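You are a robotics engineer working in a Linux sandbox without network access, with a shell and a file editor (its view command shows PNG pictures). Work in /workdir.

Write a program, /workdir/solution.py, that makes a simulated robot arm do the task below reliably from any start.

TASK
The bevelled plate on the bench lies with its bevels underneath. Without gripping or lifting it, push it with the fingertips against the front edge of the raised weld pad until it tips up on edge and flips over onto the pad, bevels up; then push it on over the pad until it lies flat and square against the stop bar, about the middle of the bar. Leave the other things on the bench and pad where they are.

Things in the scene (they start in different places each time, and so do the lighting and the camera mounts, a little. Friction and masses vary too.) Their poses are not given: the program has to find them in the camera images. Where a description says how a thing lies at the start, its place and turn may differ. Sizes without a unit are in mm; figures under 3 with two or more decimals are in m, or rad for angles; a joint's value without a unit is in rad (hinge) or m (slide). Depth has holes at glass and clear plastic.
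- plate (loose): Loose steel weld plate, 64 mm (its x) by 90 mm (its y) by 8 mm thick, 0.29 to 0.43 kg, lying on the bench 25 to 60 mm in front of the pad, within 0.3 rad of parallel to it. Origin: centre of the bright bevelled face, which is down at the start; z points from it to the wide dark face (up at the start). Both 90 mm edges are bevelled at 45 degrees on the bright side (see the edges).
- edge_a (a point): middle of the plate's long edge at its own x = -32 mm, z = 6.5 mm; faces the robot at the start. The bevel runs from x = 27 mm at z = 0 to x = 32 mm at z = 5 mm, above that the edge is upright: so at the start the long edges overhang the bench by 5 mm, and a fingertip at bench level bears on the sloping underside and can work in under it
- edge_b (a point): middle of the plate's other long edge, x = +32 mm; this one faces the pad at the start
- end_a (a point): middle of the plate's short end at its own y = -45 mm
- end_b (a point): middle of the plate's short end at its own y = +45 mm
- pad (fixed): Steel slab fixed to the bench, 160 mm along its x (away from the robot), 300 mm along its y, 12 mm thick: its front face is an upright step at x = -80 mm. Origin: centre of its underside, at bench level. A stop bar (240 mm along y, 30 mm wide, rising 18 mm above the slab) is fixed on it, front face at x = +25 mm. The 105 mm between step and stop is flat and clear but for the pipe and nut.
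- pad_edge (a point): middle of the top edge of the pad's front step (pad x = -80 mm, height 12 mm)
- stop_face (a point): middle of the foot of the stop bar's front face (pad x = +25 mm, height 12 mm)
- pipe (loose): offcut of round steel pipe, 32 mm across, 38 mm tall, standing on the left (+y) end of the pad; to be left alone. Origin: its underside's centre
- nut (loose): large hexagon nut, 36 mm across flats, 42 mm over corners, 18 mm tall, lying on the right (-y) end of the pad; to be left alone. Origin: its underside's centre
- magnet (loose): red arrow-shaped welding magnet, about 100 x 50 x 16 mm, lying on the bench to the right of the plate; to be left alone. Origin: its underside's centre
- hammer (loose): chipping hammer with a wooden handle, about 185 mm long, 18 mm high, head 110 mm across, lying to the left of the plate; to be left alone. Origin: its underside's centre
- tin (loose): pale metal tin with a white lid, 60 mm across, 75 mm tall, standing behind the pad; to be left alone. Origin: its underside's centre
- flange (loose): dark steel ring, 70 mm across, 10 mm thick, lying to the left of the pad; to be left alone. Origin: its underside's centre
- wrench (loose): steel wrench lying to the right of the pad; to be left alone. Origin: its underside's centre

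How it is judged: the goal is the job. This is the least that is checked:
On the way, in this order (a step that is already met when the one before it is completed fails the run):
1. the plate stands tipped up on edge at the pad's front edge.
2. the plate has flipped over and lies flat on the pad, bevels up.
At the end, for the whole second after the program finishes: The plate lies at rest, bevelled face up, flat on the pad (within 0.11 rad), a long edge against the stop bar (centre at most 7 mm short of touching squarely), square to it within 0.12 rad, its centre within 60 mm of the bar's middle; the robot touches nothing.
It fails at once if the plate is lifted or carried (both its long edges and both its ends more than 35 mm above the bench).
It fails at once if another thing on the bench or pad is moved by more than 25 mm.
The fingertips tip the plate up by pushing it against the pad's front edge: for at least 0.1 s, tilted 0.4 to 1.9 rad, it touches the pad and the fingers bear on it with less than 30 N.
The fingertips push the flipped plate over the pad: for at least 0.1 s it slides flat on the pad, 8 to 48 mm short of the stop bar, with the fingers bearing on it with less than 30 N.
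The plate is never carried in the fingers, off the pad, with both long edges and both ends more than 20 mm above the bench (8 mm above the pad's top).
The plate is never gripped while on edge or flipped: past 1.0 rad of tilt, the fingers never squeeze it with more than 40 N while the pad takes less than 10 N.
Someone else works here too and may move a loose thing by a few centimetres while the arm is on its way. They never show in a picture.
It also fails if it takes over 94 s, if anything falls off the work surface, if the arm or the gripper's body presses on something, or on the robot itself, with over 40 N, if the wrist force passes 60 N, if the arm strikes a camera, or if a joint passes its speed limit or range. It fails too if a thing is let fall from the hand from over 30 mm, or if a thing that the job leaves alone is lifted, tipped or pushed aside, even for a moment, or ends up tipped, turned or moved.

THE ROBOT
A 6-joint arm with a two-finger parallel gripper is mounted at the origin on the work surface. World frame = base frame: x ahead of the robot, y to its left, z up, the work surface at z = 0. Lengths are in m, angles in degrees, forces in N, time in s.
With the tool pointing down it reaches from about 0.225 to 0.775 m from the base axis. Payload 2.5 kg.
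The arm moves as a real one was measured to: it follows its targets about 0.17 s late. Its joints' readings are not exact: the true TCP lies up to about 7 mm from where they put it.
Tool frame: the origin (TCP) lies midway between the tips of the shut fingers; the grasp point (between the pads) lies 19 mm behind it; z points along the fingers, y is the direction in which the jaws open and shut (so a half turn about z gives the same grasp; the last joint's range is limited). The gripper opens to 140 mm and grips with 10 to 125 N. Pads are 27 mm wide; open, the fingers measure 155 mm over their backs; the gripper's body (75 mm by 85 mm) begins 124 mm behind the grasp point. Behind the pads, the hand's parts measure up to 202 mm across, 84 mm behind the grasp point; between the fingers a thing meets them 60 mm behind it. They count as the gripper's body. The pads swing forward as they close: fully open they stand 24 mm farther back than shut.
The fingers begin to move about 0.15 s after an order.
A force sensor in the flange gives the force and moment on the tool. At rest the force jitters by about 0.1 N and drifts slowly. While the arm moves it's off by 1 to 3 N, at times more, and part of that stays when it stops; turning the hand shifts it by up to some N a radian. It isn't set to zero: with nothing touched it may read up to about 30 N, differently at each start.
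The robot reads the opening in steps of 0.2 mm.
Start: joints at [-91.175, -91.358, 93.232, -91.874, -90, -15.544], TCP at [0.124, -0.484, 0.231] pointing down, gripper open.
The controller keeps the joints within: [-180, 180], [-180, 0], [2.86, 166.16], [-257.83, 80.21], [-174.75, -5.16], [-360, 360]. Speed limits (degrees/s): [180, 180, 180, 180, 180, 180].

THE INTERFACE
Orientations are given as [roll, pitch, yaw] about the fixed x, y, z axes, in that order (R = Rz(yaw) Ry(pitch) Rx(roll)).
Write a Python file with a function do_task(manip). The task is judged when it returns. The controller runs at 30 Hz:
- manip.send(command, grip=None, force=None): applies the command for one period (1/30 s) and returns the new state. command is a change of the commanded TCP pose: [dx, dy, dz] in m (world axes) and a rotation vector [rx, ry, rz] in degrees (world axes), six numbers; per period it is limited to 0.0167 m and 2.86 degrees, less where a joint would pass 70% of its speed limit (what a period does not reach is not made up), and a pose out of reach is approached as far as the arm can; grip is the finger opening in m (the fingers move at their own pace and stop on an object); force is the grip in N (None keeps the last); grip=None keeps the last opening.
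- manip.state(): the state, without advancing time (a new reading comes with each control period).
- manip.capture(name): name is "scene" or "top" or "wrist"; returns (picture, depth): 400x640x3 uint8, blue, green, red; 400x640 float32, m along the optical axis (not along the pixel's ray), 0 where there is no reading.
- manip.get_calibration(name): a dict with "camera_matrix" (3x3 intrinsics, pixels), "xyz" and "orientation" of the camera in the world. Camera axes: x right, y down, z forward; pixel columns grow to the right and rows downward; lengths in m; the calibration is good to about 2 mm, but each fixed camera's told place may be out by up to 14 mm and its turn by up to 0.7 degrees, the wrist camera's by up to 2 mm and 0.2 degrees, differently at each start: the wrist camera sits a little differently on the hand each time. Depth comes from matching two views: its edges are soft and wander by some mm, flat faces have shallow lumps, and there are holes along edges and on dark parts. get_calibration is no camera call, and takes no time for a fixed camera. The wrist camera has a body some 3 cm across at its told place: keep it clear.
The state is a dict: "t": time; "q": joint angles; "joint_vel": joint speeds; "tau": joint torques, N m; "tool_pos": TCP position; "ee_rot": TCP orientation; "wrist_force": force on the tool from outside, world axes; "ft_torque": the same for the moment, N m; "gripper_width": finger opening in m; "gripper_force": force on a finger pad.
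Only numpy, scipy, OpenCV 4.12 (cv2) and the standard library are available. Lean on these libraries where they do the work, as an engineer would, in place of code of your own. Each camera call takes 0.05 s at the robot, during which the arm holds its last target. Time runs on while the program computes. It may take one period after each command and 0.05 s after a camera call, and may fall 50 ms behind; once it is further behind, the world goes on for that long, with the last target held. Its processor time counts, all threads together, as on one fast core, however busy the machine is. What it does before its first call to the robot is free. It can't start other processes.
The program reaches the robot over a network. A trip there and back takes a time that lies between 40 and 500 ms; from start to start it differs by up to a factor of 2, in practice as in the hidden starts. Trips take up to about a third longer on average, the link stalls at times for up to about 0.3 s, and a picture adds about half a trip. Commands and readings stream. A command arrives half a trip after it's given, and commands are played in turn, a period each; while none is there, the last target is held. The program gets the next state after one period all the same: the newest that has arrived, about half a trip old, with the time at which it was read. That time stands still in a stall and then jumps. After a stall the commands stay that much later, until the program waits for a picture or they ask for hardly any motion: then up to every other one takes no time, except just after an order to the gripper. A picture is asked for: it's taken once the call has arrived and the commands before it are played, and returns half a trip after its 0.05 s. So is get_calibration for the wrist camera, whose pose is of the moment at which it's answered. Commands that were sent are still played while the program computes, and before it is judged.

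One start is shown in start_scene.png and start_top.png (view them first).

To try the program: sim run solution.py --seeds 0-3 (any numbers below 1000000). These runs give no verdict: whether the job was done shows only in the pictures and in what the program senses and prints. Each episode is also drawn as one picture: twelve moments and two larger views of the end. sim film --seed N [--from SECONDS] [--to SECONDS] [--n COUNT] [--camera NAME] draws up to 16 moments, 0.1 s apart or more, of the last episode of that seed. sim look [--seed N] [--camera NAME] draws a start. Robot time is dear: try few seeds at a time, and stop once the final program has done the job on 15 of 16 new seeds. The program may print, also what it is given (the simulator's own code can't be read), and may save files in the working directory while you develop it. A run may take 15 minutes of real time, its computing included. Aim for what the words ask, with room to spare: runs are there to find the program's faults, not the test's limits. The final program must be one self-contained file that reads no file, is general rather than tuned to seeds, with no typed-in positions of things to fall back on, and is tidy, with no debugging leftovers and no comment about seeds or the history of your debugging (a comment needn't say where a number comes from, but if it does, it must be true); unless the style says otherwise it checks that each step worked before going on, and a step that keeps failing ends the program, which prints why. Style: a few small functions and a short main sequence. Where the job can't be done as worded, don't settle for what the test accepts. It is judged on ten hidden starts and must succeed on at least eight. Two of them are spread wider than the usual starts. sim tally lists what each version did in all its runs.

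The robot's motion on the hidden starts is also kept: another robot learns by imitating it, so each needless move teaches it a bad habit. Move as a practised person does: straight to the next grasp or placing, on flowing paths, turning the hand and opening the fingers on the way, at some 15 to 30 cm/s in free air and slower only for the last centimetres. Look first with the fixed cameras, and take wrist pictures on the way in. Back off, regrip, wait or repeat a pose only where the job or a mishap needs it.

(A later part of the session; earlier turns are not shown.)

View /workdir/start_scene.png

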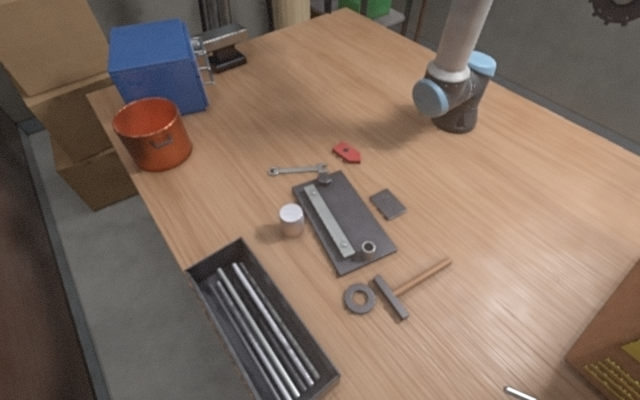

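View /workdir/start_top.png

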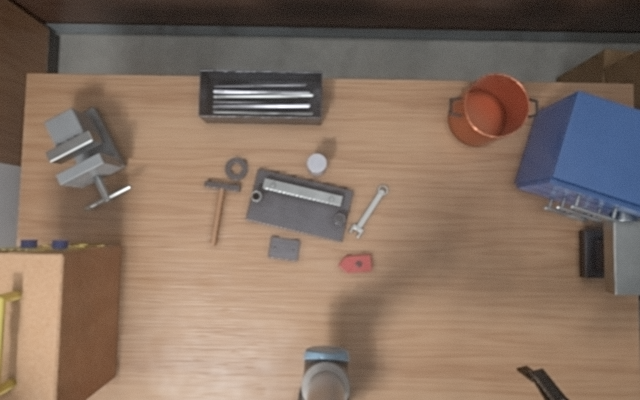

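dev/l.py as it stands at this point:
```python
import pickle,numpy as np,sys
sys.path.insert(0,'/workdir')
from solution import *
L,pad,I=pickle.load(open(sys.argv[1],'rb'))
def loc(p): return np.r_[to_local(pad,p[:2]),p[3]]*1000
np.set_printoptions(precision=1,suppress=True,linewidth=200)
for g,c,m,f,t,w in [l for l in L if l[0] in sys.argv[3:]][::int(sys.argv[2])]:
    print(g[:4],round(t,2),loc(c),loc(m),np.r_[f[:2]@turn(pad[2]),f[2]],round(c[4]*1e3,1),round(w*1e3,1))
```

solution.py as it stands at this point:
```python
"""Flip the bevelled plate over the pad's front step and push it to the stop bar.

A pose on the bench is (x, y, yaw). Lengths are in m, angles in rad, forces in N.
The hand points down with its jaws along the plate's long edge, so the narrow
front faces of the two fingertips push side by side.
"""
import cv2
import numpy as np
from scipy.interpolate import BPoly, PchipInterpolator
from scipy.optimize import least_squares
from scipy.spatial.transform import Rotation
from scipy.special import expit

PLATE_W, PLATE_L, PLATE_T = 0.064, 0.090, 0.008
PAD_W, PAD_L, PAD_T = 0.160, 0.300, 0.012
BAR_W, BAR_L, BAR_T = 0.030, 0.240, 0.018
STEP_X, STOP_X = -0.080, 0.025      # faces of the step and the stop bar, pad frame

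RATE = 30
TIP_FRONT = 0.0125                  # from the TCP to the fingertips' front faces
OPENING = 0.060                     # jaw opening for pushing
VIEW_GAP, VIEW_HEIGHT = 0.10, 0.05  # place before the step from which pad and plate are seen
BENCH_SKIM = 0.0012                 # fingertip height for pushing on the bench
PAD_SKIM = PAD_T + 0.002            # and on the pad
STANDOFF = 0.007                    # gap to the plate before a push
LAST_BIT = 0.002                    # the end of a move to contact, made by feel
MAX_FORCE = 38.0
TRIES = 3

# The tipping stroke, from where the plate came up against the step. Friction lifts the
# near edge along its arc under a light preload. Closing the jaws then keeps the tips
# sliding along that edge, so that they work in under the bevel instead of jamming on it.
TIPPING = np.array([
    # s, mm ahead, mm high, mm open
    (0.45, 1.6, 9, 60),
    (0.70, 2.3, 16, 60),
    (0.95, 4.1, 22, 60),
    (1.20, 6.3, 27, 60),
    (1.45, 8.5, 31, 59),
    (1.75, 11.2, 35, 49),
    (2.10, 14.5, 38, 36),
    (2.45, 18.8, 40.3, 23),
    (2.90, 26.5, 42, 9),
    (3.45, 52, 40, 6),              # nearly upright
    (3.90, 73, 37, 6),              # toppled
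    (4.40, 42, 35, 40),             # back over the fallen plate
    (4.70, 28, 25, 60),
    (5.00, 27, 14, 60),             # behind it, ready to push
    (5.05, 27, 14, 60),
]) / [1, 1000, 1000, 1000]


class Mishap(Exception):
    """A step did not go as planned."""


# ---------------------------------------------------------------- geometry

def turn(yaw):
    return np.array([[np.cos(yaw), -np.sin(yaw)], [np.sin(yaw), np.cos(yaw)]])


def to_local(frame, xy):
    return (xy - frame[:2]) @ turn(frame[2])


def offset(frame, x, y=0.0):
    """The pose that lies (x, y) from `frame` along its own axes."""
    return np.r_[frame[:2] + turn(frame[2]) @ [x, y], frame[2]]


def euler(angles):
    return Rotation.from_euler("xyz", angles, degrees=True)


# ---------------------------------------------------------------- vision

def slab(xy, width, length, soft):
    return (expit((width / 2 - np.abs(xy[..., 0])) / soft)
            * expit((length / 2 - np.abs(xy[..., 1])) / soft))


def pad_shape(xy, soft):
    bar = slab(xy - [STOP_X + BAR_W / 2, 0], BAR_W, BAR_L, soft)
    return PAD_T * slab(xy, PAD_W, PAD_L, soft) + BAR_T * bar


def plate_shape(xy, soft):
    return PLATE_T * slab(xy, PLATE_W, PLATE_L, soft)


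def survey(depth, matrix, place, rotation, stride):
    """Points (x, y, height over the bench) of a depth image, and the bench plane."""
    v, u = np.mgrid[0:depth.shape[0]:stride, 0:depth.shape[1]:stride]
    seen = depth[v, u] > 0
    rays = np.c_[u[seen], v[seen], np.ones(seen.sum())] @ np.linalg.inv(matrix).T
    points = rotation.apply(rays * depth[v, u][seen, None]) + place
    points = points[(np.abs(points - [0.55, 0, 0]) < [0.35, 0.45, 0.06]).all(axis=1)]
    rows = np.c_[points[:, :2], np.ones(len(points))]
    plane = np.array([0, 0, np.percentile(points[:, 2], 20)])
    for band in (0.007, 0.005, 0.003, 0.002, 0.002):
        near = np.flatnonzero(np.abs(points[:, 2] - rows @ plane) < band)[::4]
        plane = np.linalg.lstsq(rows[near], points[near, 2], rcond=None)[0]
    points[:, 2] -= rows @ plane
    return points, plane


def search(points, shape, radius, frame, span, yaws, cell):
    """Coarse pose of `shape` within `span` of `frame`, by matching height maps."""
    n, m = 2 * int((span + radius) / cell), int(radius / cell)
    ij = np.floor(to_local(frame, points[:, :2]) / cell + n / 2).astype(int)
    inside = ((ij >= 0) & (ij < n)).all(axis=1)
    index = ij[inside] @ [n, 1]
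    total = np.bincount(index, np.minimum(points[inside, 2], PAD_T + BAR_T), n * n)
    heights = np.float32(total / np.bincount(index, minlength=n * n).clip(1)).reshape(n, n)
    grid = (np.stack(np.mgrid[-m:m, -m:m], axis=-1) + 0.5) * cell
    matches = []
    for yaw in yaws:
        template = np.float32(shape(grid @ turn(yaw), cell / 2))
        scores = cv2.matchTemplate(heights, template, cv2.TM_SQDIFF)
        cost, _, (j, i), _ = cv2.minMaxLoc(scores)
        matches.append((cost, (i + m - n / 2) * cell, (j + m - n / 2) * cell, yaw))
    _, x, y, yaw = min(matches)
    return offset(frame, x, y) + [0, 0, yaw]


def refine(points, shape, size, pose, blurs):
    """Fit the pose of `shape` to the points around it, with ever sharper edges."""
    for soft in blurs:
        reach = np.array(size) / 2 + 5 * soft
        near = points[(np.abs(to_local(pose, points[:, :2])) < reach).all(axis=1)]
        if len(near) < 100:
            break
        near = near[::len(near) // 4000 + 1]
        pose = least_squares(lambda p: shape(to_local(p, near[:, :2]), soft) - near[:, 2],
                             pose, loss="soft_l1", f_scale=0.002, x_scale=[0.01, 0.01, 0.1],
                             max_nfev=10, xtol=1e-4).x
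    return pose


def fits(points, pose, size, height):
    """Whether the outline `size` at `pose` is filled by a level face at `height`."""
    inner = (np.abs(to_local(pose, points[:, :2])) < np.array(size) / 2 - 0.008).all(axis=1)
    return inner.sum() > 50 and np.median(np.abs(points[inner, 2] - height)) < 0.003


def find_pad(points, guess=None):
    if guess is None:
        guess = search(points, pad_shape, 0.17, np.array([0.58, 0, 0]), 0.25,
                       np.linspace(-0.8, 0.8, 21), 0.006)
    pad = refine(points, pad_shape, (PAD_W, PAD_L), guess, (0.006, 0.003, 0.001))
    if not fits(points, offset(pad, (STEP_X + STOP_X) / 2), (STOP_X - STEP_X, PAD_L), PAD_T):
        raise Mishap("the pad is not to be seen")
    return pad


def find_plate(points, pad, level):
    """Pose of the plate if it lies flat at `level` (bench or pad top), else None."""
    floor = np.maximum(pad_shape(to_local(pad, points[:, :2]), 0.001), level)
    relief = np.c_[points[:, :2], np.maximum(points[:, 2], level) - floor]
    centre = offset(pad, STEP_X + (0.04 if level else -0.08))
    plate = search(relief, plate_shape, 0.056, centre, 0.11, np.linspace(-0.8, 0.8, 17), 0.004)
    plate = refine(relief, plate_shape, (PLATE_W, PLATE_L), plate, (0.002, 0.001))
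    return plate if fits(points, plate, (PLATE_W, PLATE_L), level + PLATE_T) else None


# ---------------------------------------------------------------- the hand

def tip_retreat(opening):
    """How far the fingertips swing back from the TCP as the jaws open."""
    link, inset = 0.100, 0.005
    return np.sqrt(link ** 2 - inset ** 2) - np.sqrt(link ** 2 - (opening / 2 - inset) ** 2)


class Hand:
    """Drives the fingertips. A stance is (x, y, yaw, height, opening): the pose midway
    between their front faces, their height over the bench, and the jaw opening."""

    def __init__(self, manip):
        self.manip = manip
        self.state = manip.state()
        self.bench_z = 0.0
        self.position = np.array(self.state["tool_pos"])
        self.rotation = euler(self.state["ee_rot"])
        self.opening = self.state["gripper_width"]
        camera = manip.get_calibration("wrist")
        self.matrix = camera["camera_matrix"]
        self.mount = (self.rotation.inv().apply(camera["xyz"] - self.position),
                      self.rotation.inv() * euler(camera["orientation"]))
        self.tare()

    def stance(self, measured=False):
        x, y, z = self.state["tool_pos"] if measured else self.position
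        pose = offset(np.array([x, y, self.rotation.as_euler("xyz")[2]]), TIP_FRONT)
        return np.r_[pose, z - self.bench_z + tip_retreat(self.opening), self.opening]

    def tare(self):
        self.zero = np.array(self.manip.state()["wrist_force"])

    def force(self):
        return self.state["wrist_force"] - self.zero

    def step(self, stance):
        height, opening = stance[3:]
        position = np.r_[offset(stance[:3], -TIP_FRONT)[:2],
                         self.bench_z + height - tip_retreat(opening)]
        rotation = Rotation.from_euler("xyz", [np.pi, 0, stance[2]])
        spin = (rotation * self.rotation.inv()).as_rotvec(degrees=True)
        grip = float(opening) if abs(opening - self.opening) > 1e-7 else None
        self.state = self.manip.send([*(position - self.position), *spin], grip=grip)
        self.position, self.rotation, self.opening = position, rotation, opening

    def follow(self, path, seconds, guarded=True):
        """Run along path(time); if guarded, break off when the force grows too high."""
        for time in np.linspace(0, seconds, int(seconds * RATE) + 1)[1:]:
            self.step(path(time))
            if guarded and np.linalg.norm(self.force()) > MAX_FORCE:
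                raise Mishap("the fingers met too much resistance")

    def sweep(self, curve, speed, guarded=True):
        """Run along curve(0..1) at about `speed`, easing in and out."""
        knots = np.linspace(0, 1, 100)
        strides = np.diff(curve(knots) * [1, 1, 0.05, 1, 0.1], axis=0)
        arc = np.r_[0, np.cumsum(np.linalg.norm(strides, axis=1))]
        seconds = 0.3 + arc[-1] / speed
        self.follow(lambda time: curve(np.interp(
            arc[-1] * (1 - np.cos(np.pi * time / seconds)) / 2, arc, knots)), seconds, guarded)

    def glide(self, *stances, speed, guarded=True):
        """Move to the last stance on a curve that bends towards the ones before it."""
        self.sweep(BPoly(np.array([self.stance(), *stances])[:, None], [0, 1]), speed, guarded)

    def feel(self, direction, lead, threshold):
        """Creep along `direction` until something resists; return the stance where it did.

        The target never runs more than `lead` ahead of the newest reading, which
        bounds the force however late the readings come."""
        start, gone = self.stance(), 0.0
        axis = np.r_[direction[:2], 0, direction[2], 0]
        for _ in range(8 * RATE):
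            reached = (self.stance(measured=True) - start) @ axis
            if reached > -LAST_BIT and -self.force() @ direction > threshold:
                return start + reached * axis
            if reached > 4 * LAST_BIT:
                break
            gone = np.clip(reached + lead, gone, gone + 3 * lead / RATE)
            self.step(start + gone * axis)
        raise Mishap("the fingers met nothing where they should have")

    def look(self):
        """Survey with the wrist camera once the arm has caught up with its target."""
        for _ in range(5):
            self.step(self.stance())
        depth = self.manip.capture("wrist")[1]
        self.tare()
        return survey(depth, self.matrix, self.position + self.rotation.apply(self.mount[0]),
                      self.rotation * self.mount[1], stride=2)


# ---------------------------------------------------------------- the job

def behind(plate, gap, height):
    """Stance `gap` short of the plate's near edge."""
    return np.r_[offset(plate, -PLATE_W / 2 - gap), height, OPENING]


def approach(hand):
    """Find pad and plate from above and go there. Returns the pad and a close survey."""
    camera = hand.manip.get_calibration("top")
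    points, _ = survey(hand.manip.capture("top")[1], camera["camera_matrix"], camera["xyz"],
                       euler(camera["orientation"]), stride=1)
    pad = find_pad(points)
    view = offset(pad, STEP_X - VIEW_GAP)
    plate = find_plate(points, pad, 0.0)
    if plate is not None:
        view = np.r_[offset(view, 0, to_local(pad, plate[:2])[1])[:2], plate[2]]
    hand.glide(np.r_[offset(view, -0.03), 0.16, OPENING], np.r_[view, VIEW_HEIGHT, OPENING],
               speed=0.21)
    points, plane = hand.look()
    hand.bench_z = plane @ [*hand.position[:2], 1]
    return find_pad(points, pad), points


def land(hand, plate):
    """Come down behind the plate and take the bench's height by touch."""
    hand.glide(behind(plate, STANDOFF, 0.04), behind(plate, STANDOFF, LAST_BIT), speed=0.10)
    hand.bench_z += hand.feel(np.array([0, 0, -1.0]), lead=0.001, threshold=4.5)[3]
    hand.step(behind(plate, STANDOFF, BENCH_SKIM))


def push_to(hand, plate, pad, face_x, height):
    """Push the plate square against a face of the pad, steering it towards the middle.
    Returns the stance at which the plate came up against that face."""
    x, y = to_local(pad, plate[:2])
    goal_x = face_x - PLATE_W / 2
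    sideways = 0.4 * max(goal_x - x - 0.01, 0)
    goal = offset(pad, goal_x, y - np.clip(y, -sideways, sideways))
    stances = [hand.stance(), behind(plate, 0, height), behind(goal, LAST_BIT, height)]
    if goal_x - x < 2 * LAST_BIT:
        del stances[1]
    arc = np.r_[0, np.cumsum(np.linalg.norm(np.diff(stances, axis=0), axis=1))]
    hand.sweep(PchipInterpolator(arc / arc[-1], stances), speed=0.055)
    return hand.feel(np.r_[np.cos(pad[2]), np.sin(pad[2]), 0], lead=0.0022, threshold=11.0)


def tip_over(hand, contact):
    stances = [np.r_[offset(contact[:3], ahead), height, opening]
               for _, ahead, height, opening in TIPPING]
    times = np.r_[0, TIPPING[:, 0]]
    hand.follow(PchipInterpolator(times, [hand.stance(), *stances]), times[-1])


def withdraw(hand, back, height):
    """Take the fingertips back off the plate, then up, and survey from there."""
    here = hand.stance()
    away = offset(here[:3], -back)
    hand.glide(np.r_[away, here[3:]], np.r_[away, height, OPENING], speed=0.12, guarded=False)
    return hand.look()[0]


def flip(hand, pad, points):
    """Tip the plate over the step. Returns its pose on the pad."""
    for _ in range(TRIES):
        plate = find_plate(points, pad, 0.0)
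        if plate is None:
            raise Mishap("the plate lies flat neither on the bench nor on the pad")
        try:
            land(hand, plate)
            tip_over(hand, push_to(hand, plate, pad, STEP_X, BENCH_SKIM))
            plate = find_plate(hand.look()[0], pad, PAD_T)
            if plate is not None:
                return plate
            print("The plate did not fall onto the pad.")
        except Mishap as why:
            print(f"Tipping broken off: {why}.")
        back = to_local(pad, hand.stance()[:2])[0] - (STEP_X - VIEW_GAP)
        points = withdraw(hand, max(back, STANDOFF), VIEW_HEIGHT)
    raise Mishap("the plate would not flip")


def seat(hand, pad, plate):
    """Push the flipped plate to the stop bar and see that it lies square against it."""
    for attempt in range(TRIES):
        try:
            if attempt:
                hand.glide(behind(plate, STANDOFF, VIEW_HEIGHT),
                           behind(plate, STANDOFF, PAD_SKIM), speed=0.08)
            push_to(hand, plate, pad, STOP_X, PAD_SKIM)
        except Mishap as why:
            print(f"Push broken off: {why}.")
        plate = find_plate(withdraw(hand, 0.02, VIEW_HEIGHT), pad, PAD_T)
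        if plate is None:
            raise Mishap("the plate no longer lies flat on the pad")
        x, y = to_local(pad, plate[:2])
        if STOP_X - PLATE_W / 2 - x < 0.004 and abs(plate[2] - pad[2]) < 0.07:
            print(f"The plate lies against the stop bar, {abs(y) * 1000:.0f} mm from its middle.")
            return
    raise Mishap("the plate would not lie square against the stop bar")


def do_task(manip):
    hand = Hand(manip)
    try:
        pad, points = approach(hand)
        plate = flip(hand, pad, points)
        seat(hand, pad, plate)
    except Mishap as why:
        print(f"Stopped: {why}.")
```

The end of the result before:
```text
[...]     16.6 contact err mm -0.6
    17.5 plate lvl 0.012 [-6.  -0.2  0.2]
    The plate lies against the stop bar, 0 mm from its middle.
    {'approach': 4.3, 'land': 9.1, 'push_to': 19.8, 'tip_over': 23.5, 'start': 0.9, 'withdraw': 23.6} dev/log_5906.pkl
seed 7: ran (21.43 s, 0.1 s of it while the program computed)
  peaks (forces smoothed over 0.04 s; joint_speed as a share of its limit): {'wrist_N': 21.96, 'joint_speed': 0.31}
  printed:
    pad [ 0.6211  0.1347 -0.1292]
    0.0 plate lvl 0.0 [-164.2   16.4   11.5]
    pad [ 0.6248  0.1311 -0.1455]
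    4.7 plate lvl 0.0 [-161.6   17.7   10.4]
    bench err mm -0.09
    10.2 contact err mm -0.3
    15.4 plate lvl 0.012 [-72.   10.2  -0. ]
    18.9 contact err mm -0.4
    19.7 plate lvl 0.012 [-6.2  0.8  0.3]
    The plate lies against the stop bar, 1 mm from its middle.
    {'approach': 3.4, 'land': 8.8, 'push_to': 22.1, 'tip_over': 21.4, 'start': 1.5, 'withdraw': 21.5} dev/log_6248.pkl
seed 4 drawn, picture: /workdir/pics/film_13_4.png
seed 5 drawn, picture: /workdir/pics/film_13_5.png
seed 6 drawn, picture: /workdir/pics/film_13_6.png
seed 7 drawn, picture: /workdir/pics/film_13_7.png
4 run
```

```bash
cd /workdir; sim film --seed 5 --from 8.5 --to 15 --n 16 --camera wrist; cd dev; python3 l.py log_6702.pkl 3 land push_to tip_over withdraw
```

View /workdir/pics/film_13_7.png

```text
picture: /workdir/pics/part_1_5.png
land 5.1 [-185.8   -3.2   47.6] [-185.6   -3.3   47.7] [ 0.1  0.5 -0.3] 60.0 60.0
land 5.19 [-188.7   -2.8   46.4] [-185.6   -3.2   47.6] [-0.1  0.3 -0.2] 60.0 60.0
land 5.3 [-194.2   -1.9   43. ] [-185.6   -3.2   47.6] [ 0.3  0.3 -0.3] 60.0 60.0
land 5.4 [-200.3   -0.9   36.5] [-186.3   -3.    47.3] [ 0.6  0.2 -0.6] 60.0 60.0
land 5.49 [-204.8   -0.2   27.4] [-188.5   -2.6   46.3] [ 0.9 -0.4 -0.6] 60.0 60.0
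land 5.58 [-207.2    0.1   17.7] [-191.7   -2.1   44.3] [ 1.2 -0.2 -0.3] 60.0 60.0
land 5.67 [-208.1    0.3    9.4] [-196.    -1.4   40.7] [ 0.3 -0.3 -0.3] 60.0 60.0
land 5.79 [-208.3    0.3    3.9] [-201.6   -0.6   32.4] [-0.1 -0.4  0.1] 60.0 60.0
land 5.89 [-208.3    0.3    2. ] [-205.    -0.1   23.6] [ 0.1  0.2 -0.2] 60.0 60.0
land 5.99 [-208.3    0.3    2. ] [-207.     0.2   15.1] [0.3 0.1 0. ] 60.0 60.0
land 6.09 [-208.3    0.3    2. ] [-207.9    0.3    8.2] [ 0.3  0.  -0.9] 60.0 60.0
land 6.2 [-208.3    0.3    2. ] [-208.3    0.3    4.1] [-0.3 -0.2 -0.6] 60.0 60.0
land 6.3 [-208.3    0.3    1.9] [-208.4    0.3    2.6] [ 0.  -0.1 -0.6] 60.0 60.0
land 6.39 [-208.3    0.3    1.6] [-208.4    0.3    2.2] [ 0.1  0.1 -0.3] 60.0 60.0
land 6.49 [-208.3    0.3    1.3] [-208.4    0.3    2.1] [ 0.2  0.2 -0.3] 60.0 60.0
land 6.59 [-208.3    0.3    1. ] [-208.3    0.3    1.9] [ 0.2  0.3 -0. ] 60.0 60.0
land 6.69 [-208.3    0.3    0.8] [-208.3    0.3    1.8] [-1.6  0.1  5. ] 60.0 60.0
push 6.79 [-208.1    0.3    1.2] [-208.3    0.3   -0.1] [-4.5 -0.1 11.2] 60.0 60.0
push 6.88 [-206.4   -0.2    1.2] [-208.2    0.3   -0.1] [-7.2 -0.3 17.3] 60.0 60.0
push 6.99 [-203.4   -1.     1.2] [-208.3    0.3    0.1] [ 0.   0.2 -0.4] 60.0 60.0
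push 7.09 [-199.2   -1.4    1.2] [-208.     0.2    0.7] [-0.1 -0.1 -0.3] 60.0 60.0
push 7.2 [-193.8   -1.4    1.2] [-206.6   -0.1    1.1] [-0.5  0.1 -0.3] 60.0 60.0
push 7.28 [-187.7   -1.4    1.2] [-204.7   -0.6    1.2] [-0.3 -0.8 -0.2] 60.0 60.0
push 7.39 [-181.    -1.3    1.2] [-200.9   -1.     1. ] [-3.2 -0.5  1. ] 60.0 60.0
push 7.5 [-174.1   -1.2    1.2] [-195.6   -1.     1.1] [-2.6  0.3  1.3] 60.0 60.0
push 7.6 [-167.2   -1.     1.2] [-190.    -0.9    1.1] [-3.5 -0.2  1. ] 60.0 60.0
push 7.67 [-160.7   -0.8    1.2] [-186.2   -0.7    1.1] [-4.5 -0.1  1.9] 60.0 60.0
push 7.79 [-155.    -0.5    1.2] [-178.1   -0.3    1.1] [-4.2 -0.1  2.5] 60.0 60.0
push 7.89 [-150.4   -0.3    1.2] [-171.3    0.1    1.2] [-3.6 -0.2  2.1] 60.0 60.0
push 8.0 [-147.4   -0.1    1.2] [-164.2    0.7    1.1] [-2.9 -0.3  1.3] 60.0 60.0
push 8.09 [-146.2   -0.     1.2] [-158.7    1.1    1.1] [-3.1 -0.5  2.3] 60.0 60.0
push 8.1 [-146.    -0.     1.2] [-158.3    1.4    1.1] [-3.6 -0.3  1.6] 60.0 60.0
push 8.28 [-146.    -0.     1.2] [-150.6    0.8    1.1] [-8.3 -2.9  4.3] 60.0 60.0
push 8.38 [-146.    -0.     1.2] [-149.1    0.3    0.8] [-12.5  -5.4   6.4] 60.0 60.0
push 8.49 [-146.    -0.     1.2] [-148.1   -0.2    0.7] [-10.5  -5.9   4.2] 60.0 60.0
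push 8.56 [-145.4   -0.     1.2] [-147.5   -0.4    0.8] [-7.4 -4.5  1.9] 60.0 60.0
push 8.7 [-144.9   -0.     1.2] [-146.9   -0.4    0.8] [-4.8 -4.1  0. ] 60.0 60.0
push 8.8 [-144.6   -0.     1.2] [-146.7   -0.5    0.8] [-5.8 -4.2  0.5] 60.0 60.0
push 8.88 [-144.4   -0.     1.2] [-146.6   -0.5    0.7] [-8.3 -4.5  2.6] 60.0 60.0
push 8.99 [-144.3   -0.     1.2] [-146.4   -0.5    0.7] [-12.9  -5.2   6.7] 60.0 60.0
tip_ 9.09 [-144.6   -0.     2.4] [-146.3   -0.5    0.7] [-15.8  -5.1   9.1] 60.0 60.0
tip_ 9.2 [-144.7   -0.     4. ] [-146.2   -0.5    0.7] [-17.2  -5.3  10.7] 60.0 60.0
tip_ 9.28 [-144.8   -0.     5.9] [-146.2   -0.5    0.7] [-15.7  -5.3   6.9] 60.0 60.0
tip_ 9.28 [-144.8   -0.     7.9] [-146.2   -0.5    0.7] [-15.7  -5.3   6.9] 60.0 60.0
tip_ 9.49 [-144.8   -0.    10.3] [-146.4   -0.5    2.4] [-10.1  -5.2  -1.8] 60.0 60.0
tip_ 9.6 [-144.5   -0.    13.2] [-146.4   -0.5    3.4] [-9.3 -5.3 -2. ] 60.0 60.0
tip_ 9.68 [-144.1   -0.    16.1] [-146.4   -0.5    4.4] [-9.  -4.9 -2. ] 60.0 60.0
tip_ 9.78 [-143.5   -0.    18.6] [-146.3   -0.5    6.2] [-8.2 -4.8 -2. ] 60.0 60.0
tip_ 9.88 [-142.7   -0.    21. ] [-146.2   -0.4    8.4] [-8.5 -3.5 -1.9] 60.0 60.0
tip_ 9.98 [-141.9   -0.    23.1] [-145.9   -0.4   11.1] [-7.6 -3.8 -1.9] 60.0 60.0
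tip_ 10.1 [-141.    -0.    25.2] [-145.4   -0.3   14.4] [-7.2 -2.4 -1.4] 60.0 60.0
tip_ 10.19 [-140.1   -0.    27.1] [-144.9   -0.2   16.8] [-6.9 -2.1 -1.2] 60.0 60.0
tip_ 10.25 [-139.2   -0.    28.8] [-144.4   -0.1   18.3] [-6.9 -2.  -1.3] 59.8 60.0
tip_ 10.4 [-138.3   -0.    30.3] [-143.1   -0.    21.8] [-6.2 -1.1 -0.6] 59.3 60.0
tip_ 10.49 [-137.4   -0.    31.8] [-142.3    0.    23.6] [-6.5 -0.2 -0.5] 58.1 60.0
tip_ 10.59 [-136.5   -0.    33.2] [-141.4    0.    25.1] [-6.3 -0.9 -0.2] 54.8 60.0
tip_ 10.68 [-135.6   -0.    34.5] [-140.6    0.1   26.2] [-6.2 -0.8  0.3] 50.7 59.9
tip_ 10.8 [-134.7    0.    35.6] [-139.4    0.1   28. ] [-5.7  0.2  0.8] 47.0 59.4
tip_ 10.9 [-133.8   -0.    36.5] [-138.4    0.2   29.4] [-5.1  0.5  0.5] 43.3 58.5
tip_ 10.99 [-132.9    0.    37.3] [-137.5    0.2   30.8] [-3.4  0.6 -0.3] 39.5 56.2
tip_ 11.07 [-131.8   -0.    38.1] [-136.7    0.2   31.8] [-2.8  0.8 -0.4] 35.7 53.0
tip_ 11.2 [-130.7   -0.    38.8] [-135.5    0.2   33.7] [-2.5  0.7 -0.6] 31.9 47.7
tip_ 11.29 [-129.5   -0.    39.5] [-134.6    0.2   34.7] [-2.7  0.8 -0.6] 28.1 44.7
tip_ 11.39 [-128.2   -0.    40.1] [-133.7    0.2   35.8] [-2.7  0.9 -0.7] 24.5 40.9
tip_ 11.49 [-126.8   -0.    40.6] [-132.7    0.2   36.7] [-3.   0.8 -0.4] 20.9 37.1
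tip_ 11.59 [-125.4   -0.    41.1] [-131.6    0.2   37.6] [-2.6  1.1  0. ] 17.1 33.4
tip_ 11.69 [-123.8   -0.    41.6] [-130.4    0.2   38.5] [-3.4  0.9  1.1] 13.4 29.5
tip_ 11.77 [-121.9   -0.    41.9] [-129.5    0.3   39.1] [-5.1  1.5  0.8] 10.5 26.4
tip_ 11.9 [-119.7   -0.    42. ] [-127.9    0.2   40. ] [-5.7  0.1  1.5] 8.9 21.7
tip_ 12.0 [-116.3   -0.    41.9] [-126.4    0.2   40.7] [-5.2  0.1  1.9] 8.0 17.9
tip_ 12.1 [-111.9   -0.    41.6] [-124.7    0.1   41.3] [-3.8  0.2  0.8] 7.3 14.1
tip_ 12.17 [-106.8   -0.    41.2] [-123.5    0.1   41.5] [-3.9 -0.3  0.9] 6.7 12.0
tip_ 12.29 [-101.4   -0.    40.7] [-120.8    0.1   41.9] [-4.9 -0.7  2.6] 6.2 9.4
tip_ 12.39 [-96.3  -0.   40.2] [-117.7    0.1   41.9] [-2.9 -0.8  1.7] 6.0 8.4
tip_ 12.48 [-91.2   0.   39.7] [-114.     0.1   41.7] [-2.2 -0.   0.9] 6.0 7.6
tip_ 12.58 [-85.1  -0.   39. ] [-109.3    0.    41.3] [-1.7 -0.8  0.9] 6.0 6.8
tip_ 12.69 [-79.2   0.   38.2] [-103.7    0.    40.9] [-1.  -0.6  0.1] 6.0 6.4
tip_ 12.8 [-74.8  -0.   37.5] [-98.1   0.   40.4] [-0.6 -0.6  0.6] 6.0 6.1
tip_ 12.9 [-73.4  -0.   36.9] [-92.8   0.   39.8] [-0.5 -0.3 -0.8] 6.0 5.9
tip_ 12.99 [-76.4   0.   36.6] [-87.6   0.   39.3] [-1.5 -0.5  0.2] 9.1 5.9
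tip_ 13.08 [-82.8  -0.   36.3] [-82.2  -0.   38.7] [ 0.3 -0.2 -0.5] 15.8 5.9
tip_ 13.2 [-90.9  -0.   36. ] [-76.8  -0.   38.1] [ 0.5 -0.1 -1.2] 24.4 5.9
tip_ 13.3 [-98.9  -0.   35.5] [-75.   -0.   37.8] [ 0.6 -0.7 -0.6] 33.4 6.1
tip_ 13.4 [-105.2   -0.    34.9] [-76.8   0.   37.8] [ 0.4 -0.5 -0.5] 41.0 8.2
tip_ 13.49 [-111.1   -0.    32.3] [-81.2  -0.   38.3] [ 0.6 -0.7 -0.5] 49.5 13.1
tip_ 13.58 [-116.3   -0.    28.3] [-87.4   0.   38.7] [ 0.4 -0.3 -0.3] 57.3 20.8
tip_ 13.66 [-118.5   -0.    24.4] [-93.1  -0.   38.6] [ 0.5 -0.7 -0.5] 60.0 27.1
tip_ 13.77 [-119.    -0.    19.8] [-100.6    0.    37.5] [ 0.6 -0.5 -0.4] 60.0 36.8
tip_ 13.89 [-119.3   -0.    15.5] [-108.4    0.    34.5] [ 0.3 -0.5  0. ] 60.0 46.2
tip_ 13.99 [-119.4   -0.    14. ] [-113.6    0.    30.5] [ 0.2 -0.7  0.5] 60.0 54.7
push 14.68 [-119.1   -0.    14. ] [-119.4    0.    14. ] [-0.1 -0.2  0.2] 60.0 60.0
push 14.77 [-117.6   -0.1   14. ] [-119.4    0.    14. ] [-0.1 -0.3  0.3] 60.0 60.0
push 14.87 [-114.7   -0.3   14. ] [-119.4    0.    14. ] [-0.1 -0.3  0.3] 60.0 60.0
push 14.97 [-110.8   -0.6   14. ] [-119.2   -0.    14. ] [-0.3 -0.1  0.3] 60.0 60.0
push 15.07 [-105.7   -0.8   14. ] [-118.2   -0.1   14. ] [-0.6 -0.2  0.2] 60.0 60.0
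push 15.18 [-99.8  -0.9  14. ] [-115.8   -0.3   14. ] [-0.4 -0.1  0.2] 60.0 60.0
push 15.26 [-93.2  -1.1  14. ] [-113.    -0.4   14. ] [-0.8  0.1  0.1] 60.0 60.0
push 15.38 [-86.2  -1.1  14. ] [-107.9   -0.7   14. ] [-0.   0.  -0.4] 60.0 60.0
push 15.47 [-79.   -1.2  14. ] [-103.    -0.8   13.9] [-3.7  0.1  2.1] 60.0 60.0
push 15.58 [-71.8  -1.1  14. ] [-98.7  -0.9  13.9] [-4.3  0.   2.5] 60.0 60.0
push 15.67 [-64.9  -1.   14. ] [-94.4  -0.9  13.9] [-3.4 -0.8  2.1] 60.0 60.0
push 15.78 [-58.5  -0.9  14. ] [-87.4  -1.   13.9] [-3.2 -0.2  2. ] 60.0 60.0
push 15.88 [-52.9  -0.7  14. ] [-80.5  -1.   14. ] [-3.8 -0.1  2.9] 60.0 60.0
push 15.96 [-48.2  -0.4  14. ] [-74.6  -1.   14. ] [-4.3 -0.3  2.8] 60.0 60.0
push 16.07 [-44.6  -0.2  14. ] [-66.6  -0.9  14. ] [-4.1 -0.4  3.4] 60.0 60.0
push 16.18 [-42.2  -0.1  14. ] [-60.1  -0.8  14. ] [-3.9 -0.8  2.6] 60.0 60.0
push 16.27 [-41.1  -0.   14. ] [-54.5  -0.6  14. ] [-3.5 -0.4  2.9] 60.0 60.0
push 16.35 [-41.  -0.  14.] [-50.8  -0.5  14. ] [-3.7 -0.8  3.3] 60.0 60.0
push 16.47 [-41.  -0.  14.] [-46.2  -0.2  14. ] [-3.  -0.5  3.4] 60.0 60.0
push 16.57 [-41.  -0.  14.] [-43.4  -0.1  14. ] [-3.2 -0.   3. ] 60.0 60.0
push 16.68 [-40.6  -0.   14. ] [-42.  -0.  14.] [-3.8 -0.1  3.7] 60.0 60.0
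push 16.77 [-39.9  -0.   14. ] [-41.7   0.   14. ] [-6.2 -0.6  5.5] 60.0 60.0
push 16.88 [-39.5  -0.   14. ] [-41.7   0.   13.9] [-7.2 -0.7  5.9] 60.0 60.0
push 16.96 [-39.4  -0.   14. ] [-41.6   0.1  13.9] [-9.7 -0.9  7.5] 60.0 60.0
with 17.07 [-39.6  -0.   14. ] [-41.4  -0.   13.9] [-14.5  -1.5  11. ] 60.0 60.0
with 17.18 [-43.7  -0.   14.5] [-41.2  -0.   13.9] [-17.8  -1.9  13.6] 60.0 60.0
with 17.27 [-50.8  -0.   18.4] [-41.2   0.   13.8] [-19.2  -2.   14.4] 60.0 60.0
with 17.38 [-56.2  -0.   27.2] [-41.3   0.   13.9] [-14.   -1.7  10.4] 60.0 60.0
with 17.48 [-58.6  -0.   37.4] [-42.8   0.   14.5] [ 0.6 -0.  -0.4] 60.0 60.0
with 17.58 [-59.2  -0.   45.6] [-48.6   0.   17.7] [ 0.1 -0.2 -0.6] 60.0 60.0
with 17.68 [-59.3  -0.   49.7] [-53.3   0.   23.9] [-0.5 -0.3 -1.4] 60.0 60.0
with 17.77 [-59.3  -0.   50. ] [-56.5   0.   32. ] [ 0.   0.2 -1.1] 60.0 60.0
with 17.88 [-59.3  -0.   50. ] [-58.2   0.   41.2] [ 0.4 -0.7 -0.1] 60.0 60.0
```

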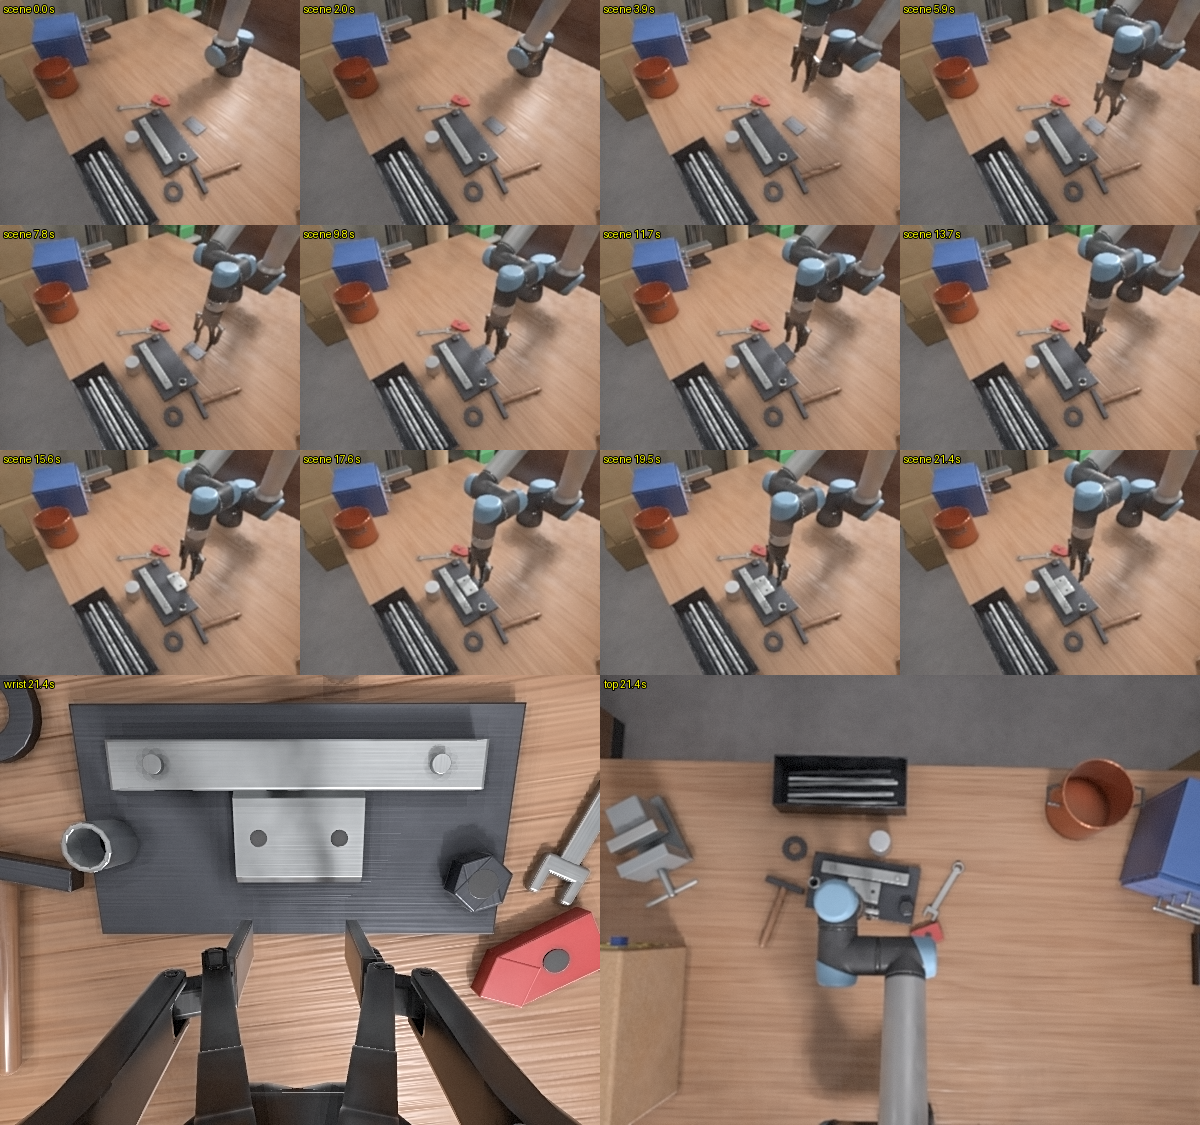

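```bash
cd /workdir; python3 - <<'E'
s=open('solution.py').read()
def rep(a,b):
    global s
    assert a in s,a
    s=s.replace(a,b)
rep("TIP_FRONT = 0.0125 ","TIP_FRONT = 0.013  ")
rep("0.10, 0.05  #","0.11, 0.06  #")
rep("LAST_BIT = 0.002  ","LAST_BIT = 0.0025 ")
rep(s[s.index('        """Creep along'):s.index('            gone = np.clip')],'''        """Creep along `direction` until something stops the hand; return the stance there.

        The target never runs more than `lead` ahead of the newest reading, which
        bounds the force however late the readings come."""
        start, gone = self.stance(), 0.0
        axis = np.r_[direction[:2], 0, direction[2], 0]
        track = {}
        for _ in range(8 * RATE):
            now = self.state["t"]
            reached = track[now] = (self.stance(measured=True) - start) @ axis
            earlier = np.interp(now - 0.1, list(track), list(track.values()), left=-np.inf)
            if reached - earlier < 0.15 * lead and -self.force() @ direction > threshold:
                return start + reached * axis
            if reached > 4 * LAST_BIT:
                break
''')
rep(s[s.index("    sideways = 0.4"):s.index("    arc = np.r_[0, np.cumsum(np.linalg.norm(np.diff(stances")],'''    run_after_turning = goal_x - x - 0.01 - 0.12 * abs(plate[2] - pad[2])
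    sideways = 0.4 * max(run_after_turning, 0)
    goal = offset(pad, goal_x, y - np.clip(y, -sideways, sideways))
    stances = [hand.stance(), behind(goal, LAST_BIT, height)]
    if goal_x - x > 2 * LAST_BIT:
        touching = behind(plate, 0, height)
        squared = 0.3 * touching + 0.7 * stances[1]
        squared[2] = pad[2]
        stances[1:1] = touching, squared
''')
rep("threshold=11.0","threshold=10.0")
open('solution.py','w').write(s)
E
cat > dev/fault.py <<'E'
_n_=[0,0];_to=tip_over;_pt=push_to
def tip_over(hand,c):
    _n_[0]+=1
    if _n_[0]==1: c=np.r_[offset(c[:3],-.0022),c[3:]]
    _to(hand,c)
def push_to(hand,plate,pad,face,h):
    if face==STOP_X:
        _n_[1]+=1
        if _n_[1]==1: face-=.025
    return _pt(hand,plate,pad,face,h)
E
cat solution.py dev/fault.py dev/tail.py > dev/run.py; sim run dev/run.py --seeds 5
```

```text
seed 5: ran (35.96 s, 0.05 s of it while the program computed)
  peaks (forces smoothed over 0.04 s; joint_speed as a share of its limit): {'wrist_N': 22.46, 'joint_speed': 0.28}
  printed:
    pad [ 0.6648  0.0864 -0.1173]
    0.0 plate lvl 0.0 [-172.3   -4.1  -15.6]
    pad [ 0.6703  0.0849 -0.1192]
    4.5 plate lvl 0.0 [-170.4   -9.7  -14.5]
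    bench err mm 1.82
    9.2 contact err mm -2.0
    14.3 plate lvl 0.012 None
    The plate did not fall onto the pad.
    16.0 plate lvl 0.0 [-1.123e+02 -3.200e+00  1.000e-01]
    bench err mm 0.47
    20.0 contact err mm -2.0
    25.2 plate lvl 0.012 [-71.8  -3.1   0.1]
    Push broken off: the fingers met nothing where they should have.
    30.6 plate lvl 0.012 [-22.   -0.6   0.1]
    33.4 contact err mm -1.9
    34.2 plate lvl 0.012 [-5.9 -0.  -0.1]
    The plate lies against the stop bar, 0 mm from its middle.
    {'approach': 2.8, 'land': 8.5, 'push_to': 20.9, 'tip_over': 22.2, 'start': 1.6, 'withdraw': 22.9} dev/log_6702.pkl
seed 5 drawn, picture: /workdir/pics/film_14_5.png
1 run
```

```bash
cd /workdir; cat >> dev/tail.py <<'E'
_lk=Hand.look;_pl=[]
def _look(self):
    r=_lk(self);xy=self.position[:2];_pl.append((xy.copy(),r[1]@[*xy,1],r[1][:2]))
    if len(_pl)==3:
        d=_pl[2][0]-_pl[0][0];n=np.linalg.norm(d)
        print('gradient %.4f tilt %.4f'%((_pl[2][1]-_pl[0][1])/n,_pl[0][2]@d/n))
    return r
Hand.look=_look
E
cat solution.py dev/tail.py > dev/run.py; sim run dev/run.py --seeds 8-15 | grep -v "drawn\|    pad\|printed"
```

```text
seed 8: ran (21.42 s, 0.1 s of it while the program computed)
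  peaks (forces smoothed over 0.04 s; joint_speed as a share of its limit): {'wrist_N': 24.74, 'joint_speed': 0.29}
    0.0 plate lvl 0.0 [-141.2   -2.8   -7.1]
    4.4 plate lvl 0.0 [-141.5   -6.    -4.2]
    bench err mm -0.25
    10.0 contact err mm 0.2
    15.2 plate lvl 0.012 [-70.8  -2.    0.1]
    18.8 contact err mm 0.3
    gradient 0.0192 tilt 0.0101
    19.7 plate lvl 0.012 [-6.1 -0.1  0.1]
    The plate lies against the stop bar, 0 mm from its middle.
    {'approach': 6.2, 'land': 12.3, 'push_to': 24.5, 'tip_over': 25.4, 'start': 0.8, 'withdraw': 23.5} dev/log_6118.pkl
seed 9: ran (19.13 s, 0.1 s of it while the program computed)
  peaks (forces smoothed over 0.04 s; joint_speed as a share of its limit): {'wrist_N': 23.08, 'joint_speed': 0.29}
    0.0 plate lvl 0.0 [-146.5   20.4   13.4]
    3.4 plate lvl 0.0 [-147.1   19.7   13.3]
    bench err mm 1.28
    8.0 contact err mm -0.7
    13.2 plate lvl 0.012 [-70.3  20.4  -0.1]
    16.6 contact err mm 0.0
    gradient 0.0253 tilt 0.0103
    17.4 plate lvl 0.012 [-6.4  0.3 -0.4]
    The plate lies against the stop bar, 0 mm from its middle.
    {'approach': 4.0, 'land': 9.6, 'push_to': 20.3, 'tip_over': 23.4, 'start': 1.4, 'withdraw': 21.5} dev/log_5832.pkl
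seed 10: ran (21.44 s, 0.12 s of it while the program computed)
  peaks (forces smoothed over 0.04 s; joint_speed as a share of its limit): {'wrist_N': 22.2, 'joint_speed': 0.24}
    0.0 plate lvl 0.0 [-155.   -16.9    9.9]
    3.9 plate lvl 0.0 [-153.8  -14.6   11. ]
    bench err mm 0.75
    9.8 contact err mm 1.1
    15.1 plate lvl 0.012 [-71.5 -10.6  -0.2]
    18.8 contact err mm 1.1
    gradient 0.0197 tilt 0.0108
    19.7 plate lvl 0.012 [-6.3 -0.9 -0.3]
    The plate lies against the stop bar, 1 mm from its middle.
    {'approach': 2.9, 'land': 11.6, 'push_to': 21.4, 'tip_over': 23.1, 'start': 0.9, 'withdraw': 23.3} dev/log_6463.pkl
seed 11: ran (21.76 s, 0.12 s of it while the program computed)
  peaks (forces smoothed over 0.04 s; joint_speed as a share of its limit): {'wrist_N': 23.35, 'joint_speed': 0.3}
    0.0 plate lvl 0.0 [-167.1   17.6   -8.4]
    4.4 plate lvl 0.0 [-166.6   16.3  -12.2]
    bench err mm 0.94
    10.2 contact err mm 1.4
    15.4 plate lvl 0.012 [-71.6   9.4  -0.1]
    19.1 contact err mm 1.4
    gradient 0.0161 tilt 0.0136
    20.0 plate lvl 0.012 [-6.5 -0.4 -0.8]
    The plate lies against the stop bar, 0 mm from its middle.
    {'approach': 3.2, 'land': 12.7, 'push_to': 25.5, 'tip_over': 21.6, 'start': 0.6, 'withdraw': 22.4} dev/log_6198.pkl
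seed 12: ran (21.61 s, 0.06 s of it while the program computed)
  peaks (forces smoothed over 0.04 s; joint_speed as a share of its limit): {'wrist_N': 23.43, 'joint_speed': 0.32}
    0.0 plate lvl 0.0 [-161.4   -9.7  -11.9]
    4.7 plate lvl 0.0 [-159.9  -14.5  -12.8]
    bench err mm -0.73
    10.6 contact err mm -1.1
    15.8 plate lvl 0.012 [-70.6  -9.2  -0.1]
    19.0 contact err mm -1.2
    gradient 0.0217 tilt 0.0144
    19.9 plate lvl 0.012 [-5.8 -0.4 -0.1]
    The plate lies against the stop bar, 0 mm from its middle.
    {'approach': 2.3, 'land': 8.7, 'push_to': 21.8, 'tip_over': 23.5, 'start': 0.9, 'withdraw': 22.3} dev/log_6271.pkl
seed 13: ran (21.28 s, 0.05 s of it while the program computed)
  peaks (forces smoothed over 0.04 s; joint_speed as a share of its limit): {'wrist_N': 21.76, 'joint_speed': 0.29}
    0.0 plate lvl 0.0 [-166.8   18.5  -15.3]
    4.5 plate lvl 0.0 [-169.3   16.7  -15.9]
    bench err mm -0.11
    10.2 contact err mm -0.3
    15.4 plate lvl 0.012 [-71.7  10.7   0.1]
    18.7 contact err mm -0.3
    gradient 0.0179 tilt 0.0164
    19.6 plate lvl 0.012 [-6.3 -0.3  0.6]
    The plate lies against the stop bar, 0 mm from its middle.
    {'approach': 2.9, 'land': 10.9, 'push_to': 20.9, 'tip_over': 21.9, 'start': 1.1, 'withdraw': 21.3} dev/log_6718.pkl
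seed 14: ran (18.89 s, 0.12 s of it while the program computed)
  peaks (forces smoothed over 0.04 s; joint_speed as a share of its limit): {'wrist_N': 21.82, 'joint_speed': 0.2}
    0.0 plate lvl 0.0 [-151.     0.    10.3]
    3.3 plate lvl 0.0 [-149.6    3.4    6.6]
    bench err mm 2.21
    7.7 contact err mm 0.9
    12.9 plate lvl 0.012 [-71.5   0.7  -0.3]
    16.3 contact err mm 1.6
    gradient 0.0245 tilt 0.0060
    17.2 plate lvl 0.012 [-8.5 -0.3 -0.2]
    The plate lies against the stop bar, 0 mm from its middle.
    {'approach': 1.9, 'land': 8.0, 'push_to': 18.5, 'tip_over': 22.4, 'start': 1.0, 'withdraw': 20.3} dev/log_5921.pkl
seed 15: ran (21.62 s, 0.1 s of it while the program computed)
  peaks (forces smoothed over 0.04 s; joint_speed as a share of its limit): {'wrist_N': 20.13, 'joint_speed': 0.33}
    0.0 plate lvl 0.0 [-156.3  -15.8   -5. ]
    4.9 plate lvl 0.0 [-152.   -16.    -5.6]
    bench err mm -0.38
    10.7 contact err mm -0.6
    15.9 plate lvl 0.012 [-72.1  -9.   -0.1]
    19.1 contact err mm -0.7
    gradient 0.0196 tilt 0.0115
    19.9 plate lvl 0.012 [-5.8 -0.7 -0.4]
    The plate lies against the stop bar, 1 mm from its middle.
    {'approach': 3.4, 'land': 9.3, 'push_to': 18.9, 'tip_over': 21.0, 'start': 1.7, 'withdraw': 21.2} dev/log_6433.pkl
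8 run
```

```bash
cd /workdir/dev; cat > an.py <<'E'
import pickle,numpy as np,sys
sys.path.insert(0,'/workdir')
from solution import *
np.set_printoptions(precision=1,suppress=True,linewidth=200)
for n in sys.argv[1:]:
    L,pad,I=pickle.load(open(f'log_{n}.pkl','rb'))
    o=[]
    for p in I[1:]:
        q=to_local(pad,p[:,:2]);r=[]
        for (x0,x1,y0,y1) in[(-.07,-.05,.06,.09),(-.01,.015,.06,.09),(-.13,-.1,.06,.1),(-.25,-.2,-.2,.2)]:
            m=(q[:,0]>x0)&(q[:,0]<x1)&(abs(q[:,1])>y0)&(abs(q[:,1])<y1);r.append(np.median(p[m,2])*1e3 if m.sum()>20 else np.nan)
        o.append(np.array(r))
    print(n,*o)
    for lo,hi in((0,.005),(.01,.02)):
        P=[l for l in L if l[0]=='push_to' and lo<l[1][3]<hi][8:]
        x=np.array([to_local(pad,l[2][:2])[0] for l in P]);F=np.array([np.r_[l[3][:2]@turn(pad[2]),l[3][2]] for l in P])
        d=(x[-1]-x)*1e3
        print('   ',[(round(float(-F[m,0].max() if 0 else -F[m,0].min()),1),round(float(F[m,2].max()),1)) for a,b in((40,20),(20,10),(10,4),(4,1),(1,-1)) if (m:=(d<a)&(d>=b)).any()])
E
python3 an.py 6118 5832 6463 6198 6271 6718 5921 6433
```

```text
6118 [11.9  nan -0.   0. ] [12.  11.9 -0.1  0.1] [12.  11.9  0.4  0. ]
    [(4.3, 3.6), (4.6, 3.3), (4.7, 3.5), (4.9, 3.5), (10.2, 7.9)]
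    [(5.2, 5.1), (5.2, 4.4), (5.5, 4.5), (5.7, 4.3), (10.7, 7.9)]
5832 [12.1 11.9  0.   0. ] [12.2 11.9 -0.1  0. ] [12.  12.   0.2  0.1]
    [(4.0, 2.3), (4.2, 1.9), (2.7, 1.9), (4.0, 2.7), (10.1, 7.4)]
    [(5.2, 5.2), (4.1, 3.5), (3.9, 3.2), (3.9, 3.3), (10.7, 7.5)]
6463 [12.   nan -0.1  0. ] [11.9 11.9 -0.1  0. ] [12.  12.   0.1  0.1]
    [(3.3, 2.2), (4.0, 2.5), (3.5, 2.5), (3.8, 2.4), (10.7, 7.4)]
    [(3.6, 2.5), (3.7, 2.6), (3.6, 2.5), (3.6, 2.2), (10.6, 6.8)]
6198 [11.9  nan -0.   0. ] [12.  12.  -0.   0.1] [12.  11.9  0.1  0.1]
    [(3.6, 2.5), (3.4, 1.8), (3.8, 2.6), (4.2, 3.1), (10.9, 7.8)]
    [(4.7, 2.3), (4.4, 2.5), (4.1, 2.4), (4.3, 2.5), (10.0, 6.7)]
6271 [12. nan -0.  0.] [11.9 11.9  0.1  0. ] [12.1 12.   0.2  0.1]
    [(3.5, 2.1), (2.6, 1.2), (3.9, 3.1), (4.4, 3.8), (10.1, 8.3)]
    [(5.0, 3.4), (5.5, 3.9), (4.8, 3.6), (5.2, 3.4), (11.2, 8.4)]
6718 [12.   nan -0.1  0. ] [12.  11.9 -0.   0.1] [12.  12.   0.   0.1]
    [(3.1, 2.1), (2.9, 1.7), (2.9, 2.4), (3.2, 2.6), (10.6, 8.9)]
    [(4.9, 3.1), (4.5, 3.1), (4.2, 2.9), (4.9, 3.3), (10.3, 7.0)]
5921 [12.1  nan -0.   0. ] [12. 12. -0.  0.] [12.  12.1  0.4  0.1]
    [(4.1, 2.3), (4.5, 2.2), (3.9, 3.0), (4.5, 2.4), (10.8, 7.1)]
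    [(5.1, 3.5), (4.1, 3.1), (4.1, 3.1), (4.5, 3.3), (12.8, 8.8)]
6433 [12.1  nan -0.  -0. ] [12.  12.1 -0.   0.1] [12. 12. -0.  0.]
    [(3.7, 1.5), (3.6, 1.7), (4.4, 2.0), (4.2, 1.9), (10.6, 7.0)]
    [(3.6, 2.6), (3.8, 2.9), (3.5, 3.1), (3.4, 2.8), (10.5, 7.3)]
```

```bash
cd /workdir; cat > dev/grad.py <<'E'
_seat=seat;_l0=Hand.look
def _l2(self):
    a=_l0(self)
    for i in range(12): self.step(self.stance())
    b=_l0(self);xy=[*self.position[:2],1]
    print('look: first %.2f settled %.2f (mm over bench_z) tilt'%((a[1]@xy-self.bench_z)*1e3,(b[1]@xy-self.bench_z)*1e3),b[1][:2].round(4));return b
Hand.look=_l2
def seat(hand,pad,plate):
    _seat(hand,pad,plate)
    s=hand.stance();s[3]=PAD_T+.005
    hand.glide(s,speed=.08);hand.feel(np.array([0,0,-1.0]), lead=0.001, threshold=4.5)
    s[3]=.03;hand.glide(s,speed=.08)
E
cat solution.py dev/grad.py > dev/run.py; sed '/^_lk=/,$d' dev/tail.py > dev/t2; mv dev/t2 dev/tail.py; cat dev/tail.py >> dev/run.py; sim run dev/run.py --seeds 16-18 | grep -v "drawn\|    pad\|printed"
```

```text
seed 16: ran (29.47 s, 0.1 s of it while the program computed)
  peaks (forces smoothed over 0.04 s; joint_speed as a share of its limit): {'wrist_N': 24.53, 'joint_speed': 0.24}
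    0.0 plate lvl 0.0 [-152.1  -21.4    9.8]
    look: first 4.24 settled 5.05 (mm over bench_z) tilt [ 0.0058 -0.0133]
    4.5 plate lvl 0.0 [-150.2  -18.1   11.6]
    bench err mm -0.7
    11.4 contact err mm 1.4
    look: first 0.63 settled 1.07 (mm over bench_z) tilt [ 0.0072 -0.0126]
    17.6 plate lvl 0.012 [-69.8 -16.    0.1]
    21.6 contact err mm 1.6
    look: first 2.70 settled 1.60 (mm over bench_z) tilt [ 0.0082 -0.012 ]
    23.4 plate lvl 0.012 [-8.5 -0.9  0.3]
    The plate lies against the stop bar, 1 mm from its middle.
    bench err mm 12.82
    {'approach': 4.4, 'land': 5.3, 'push_to': 17.4, 'tip_over': 24.6, 'start': 14.9, 'withdraw': 22.4} dev/log_6249.pkl
seed 17: ran (29.61 s, 0.12 s of it while the program computed)
  peaks (forces smoothed over 0.04 s; joint_speed as a share of its limit): {'wrist_N': 24.36, 'joint_speed': 0.24}
    0.0 plate lvl 0.0 [-166.8   -4.2    1.8]
    look: first 4.94 settled 5.69 (mm over bench_z) tilt [ 0.0091 -0.0122]
    4.9 plate lvl 0.0 [-164.4   -4.8    3.5]
    bench err mm -1.54
    11.8 contact err mm -0.9
    look: first 1.43 settled 1.85 (mm over bench_z) tilt [ 0.0097 -0.0118]
    18.0 plate lvl 0.012 [-71.1  -0.6  -0.1]
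    21.6 contact err mm -0.8
    look: first 3.59 settled 2.49 (mm over bench_z) tilt [ 0.0104 -0.0116]
    23.5 plate lvl 0.012 [-7.2 -0.7 -0.8]
    The plate lies against the stop bar, 1 mm from its middle.
    bench err mm 12.96
    {'approach': 2.5, 'land': 6.6, 'push_to': 20.3, 'tip_over': 24.9, 'start': 14.9, 'withdraw': 23.8} dev/log_6326.pkl
seed 18: ran (28.14 s, 0.12 s of it while the program computed)
  peaks (forces smoothed over 0.04 s; joint_speed as a share of its limit): {'wrist_N': 27.25, 'joint_speed': 0.35}
    0.0 plate lvl 0.0 [-136.7    4.8   -0.2]
    look: first 4.43 settled 5.07 (mm over bench_z) tilt [ 0.0134 -0.0049]
    5.6 plate lvl 0.0 [-138.2    2.5    2.3]
    bench err mm -1.26
    11.4 contact err mm 1.1
    look: first 0.99 settled 1.42 (mm over bench_z) tilt [ 0.0131 -0.0059]
    17.5 plate lvl 0.012 [-71.6  -0.3  -0.2]
    20.9 contact err mm 1.1
    look: first 3.33 settled 1.89 (mm over bench_z) tilt [ 0.013  -0.0062]
    22.7 plate lvl 0.012 [-6.5 -0.5  0.5]
    The plate lies against the stop bar, 0 mm from its middle.
    bench err mm 12.74
    {'approach': 3.3, 'land': 12.1, 'push_to': 27.9, 'tip_over': 20.8, 'start': 18.8, 'withdraw': 21.7} dev/log_5655.pkl
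3 run
```

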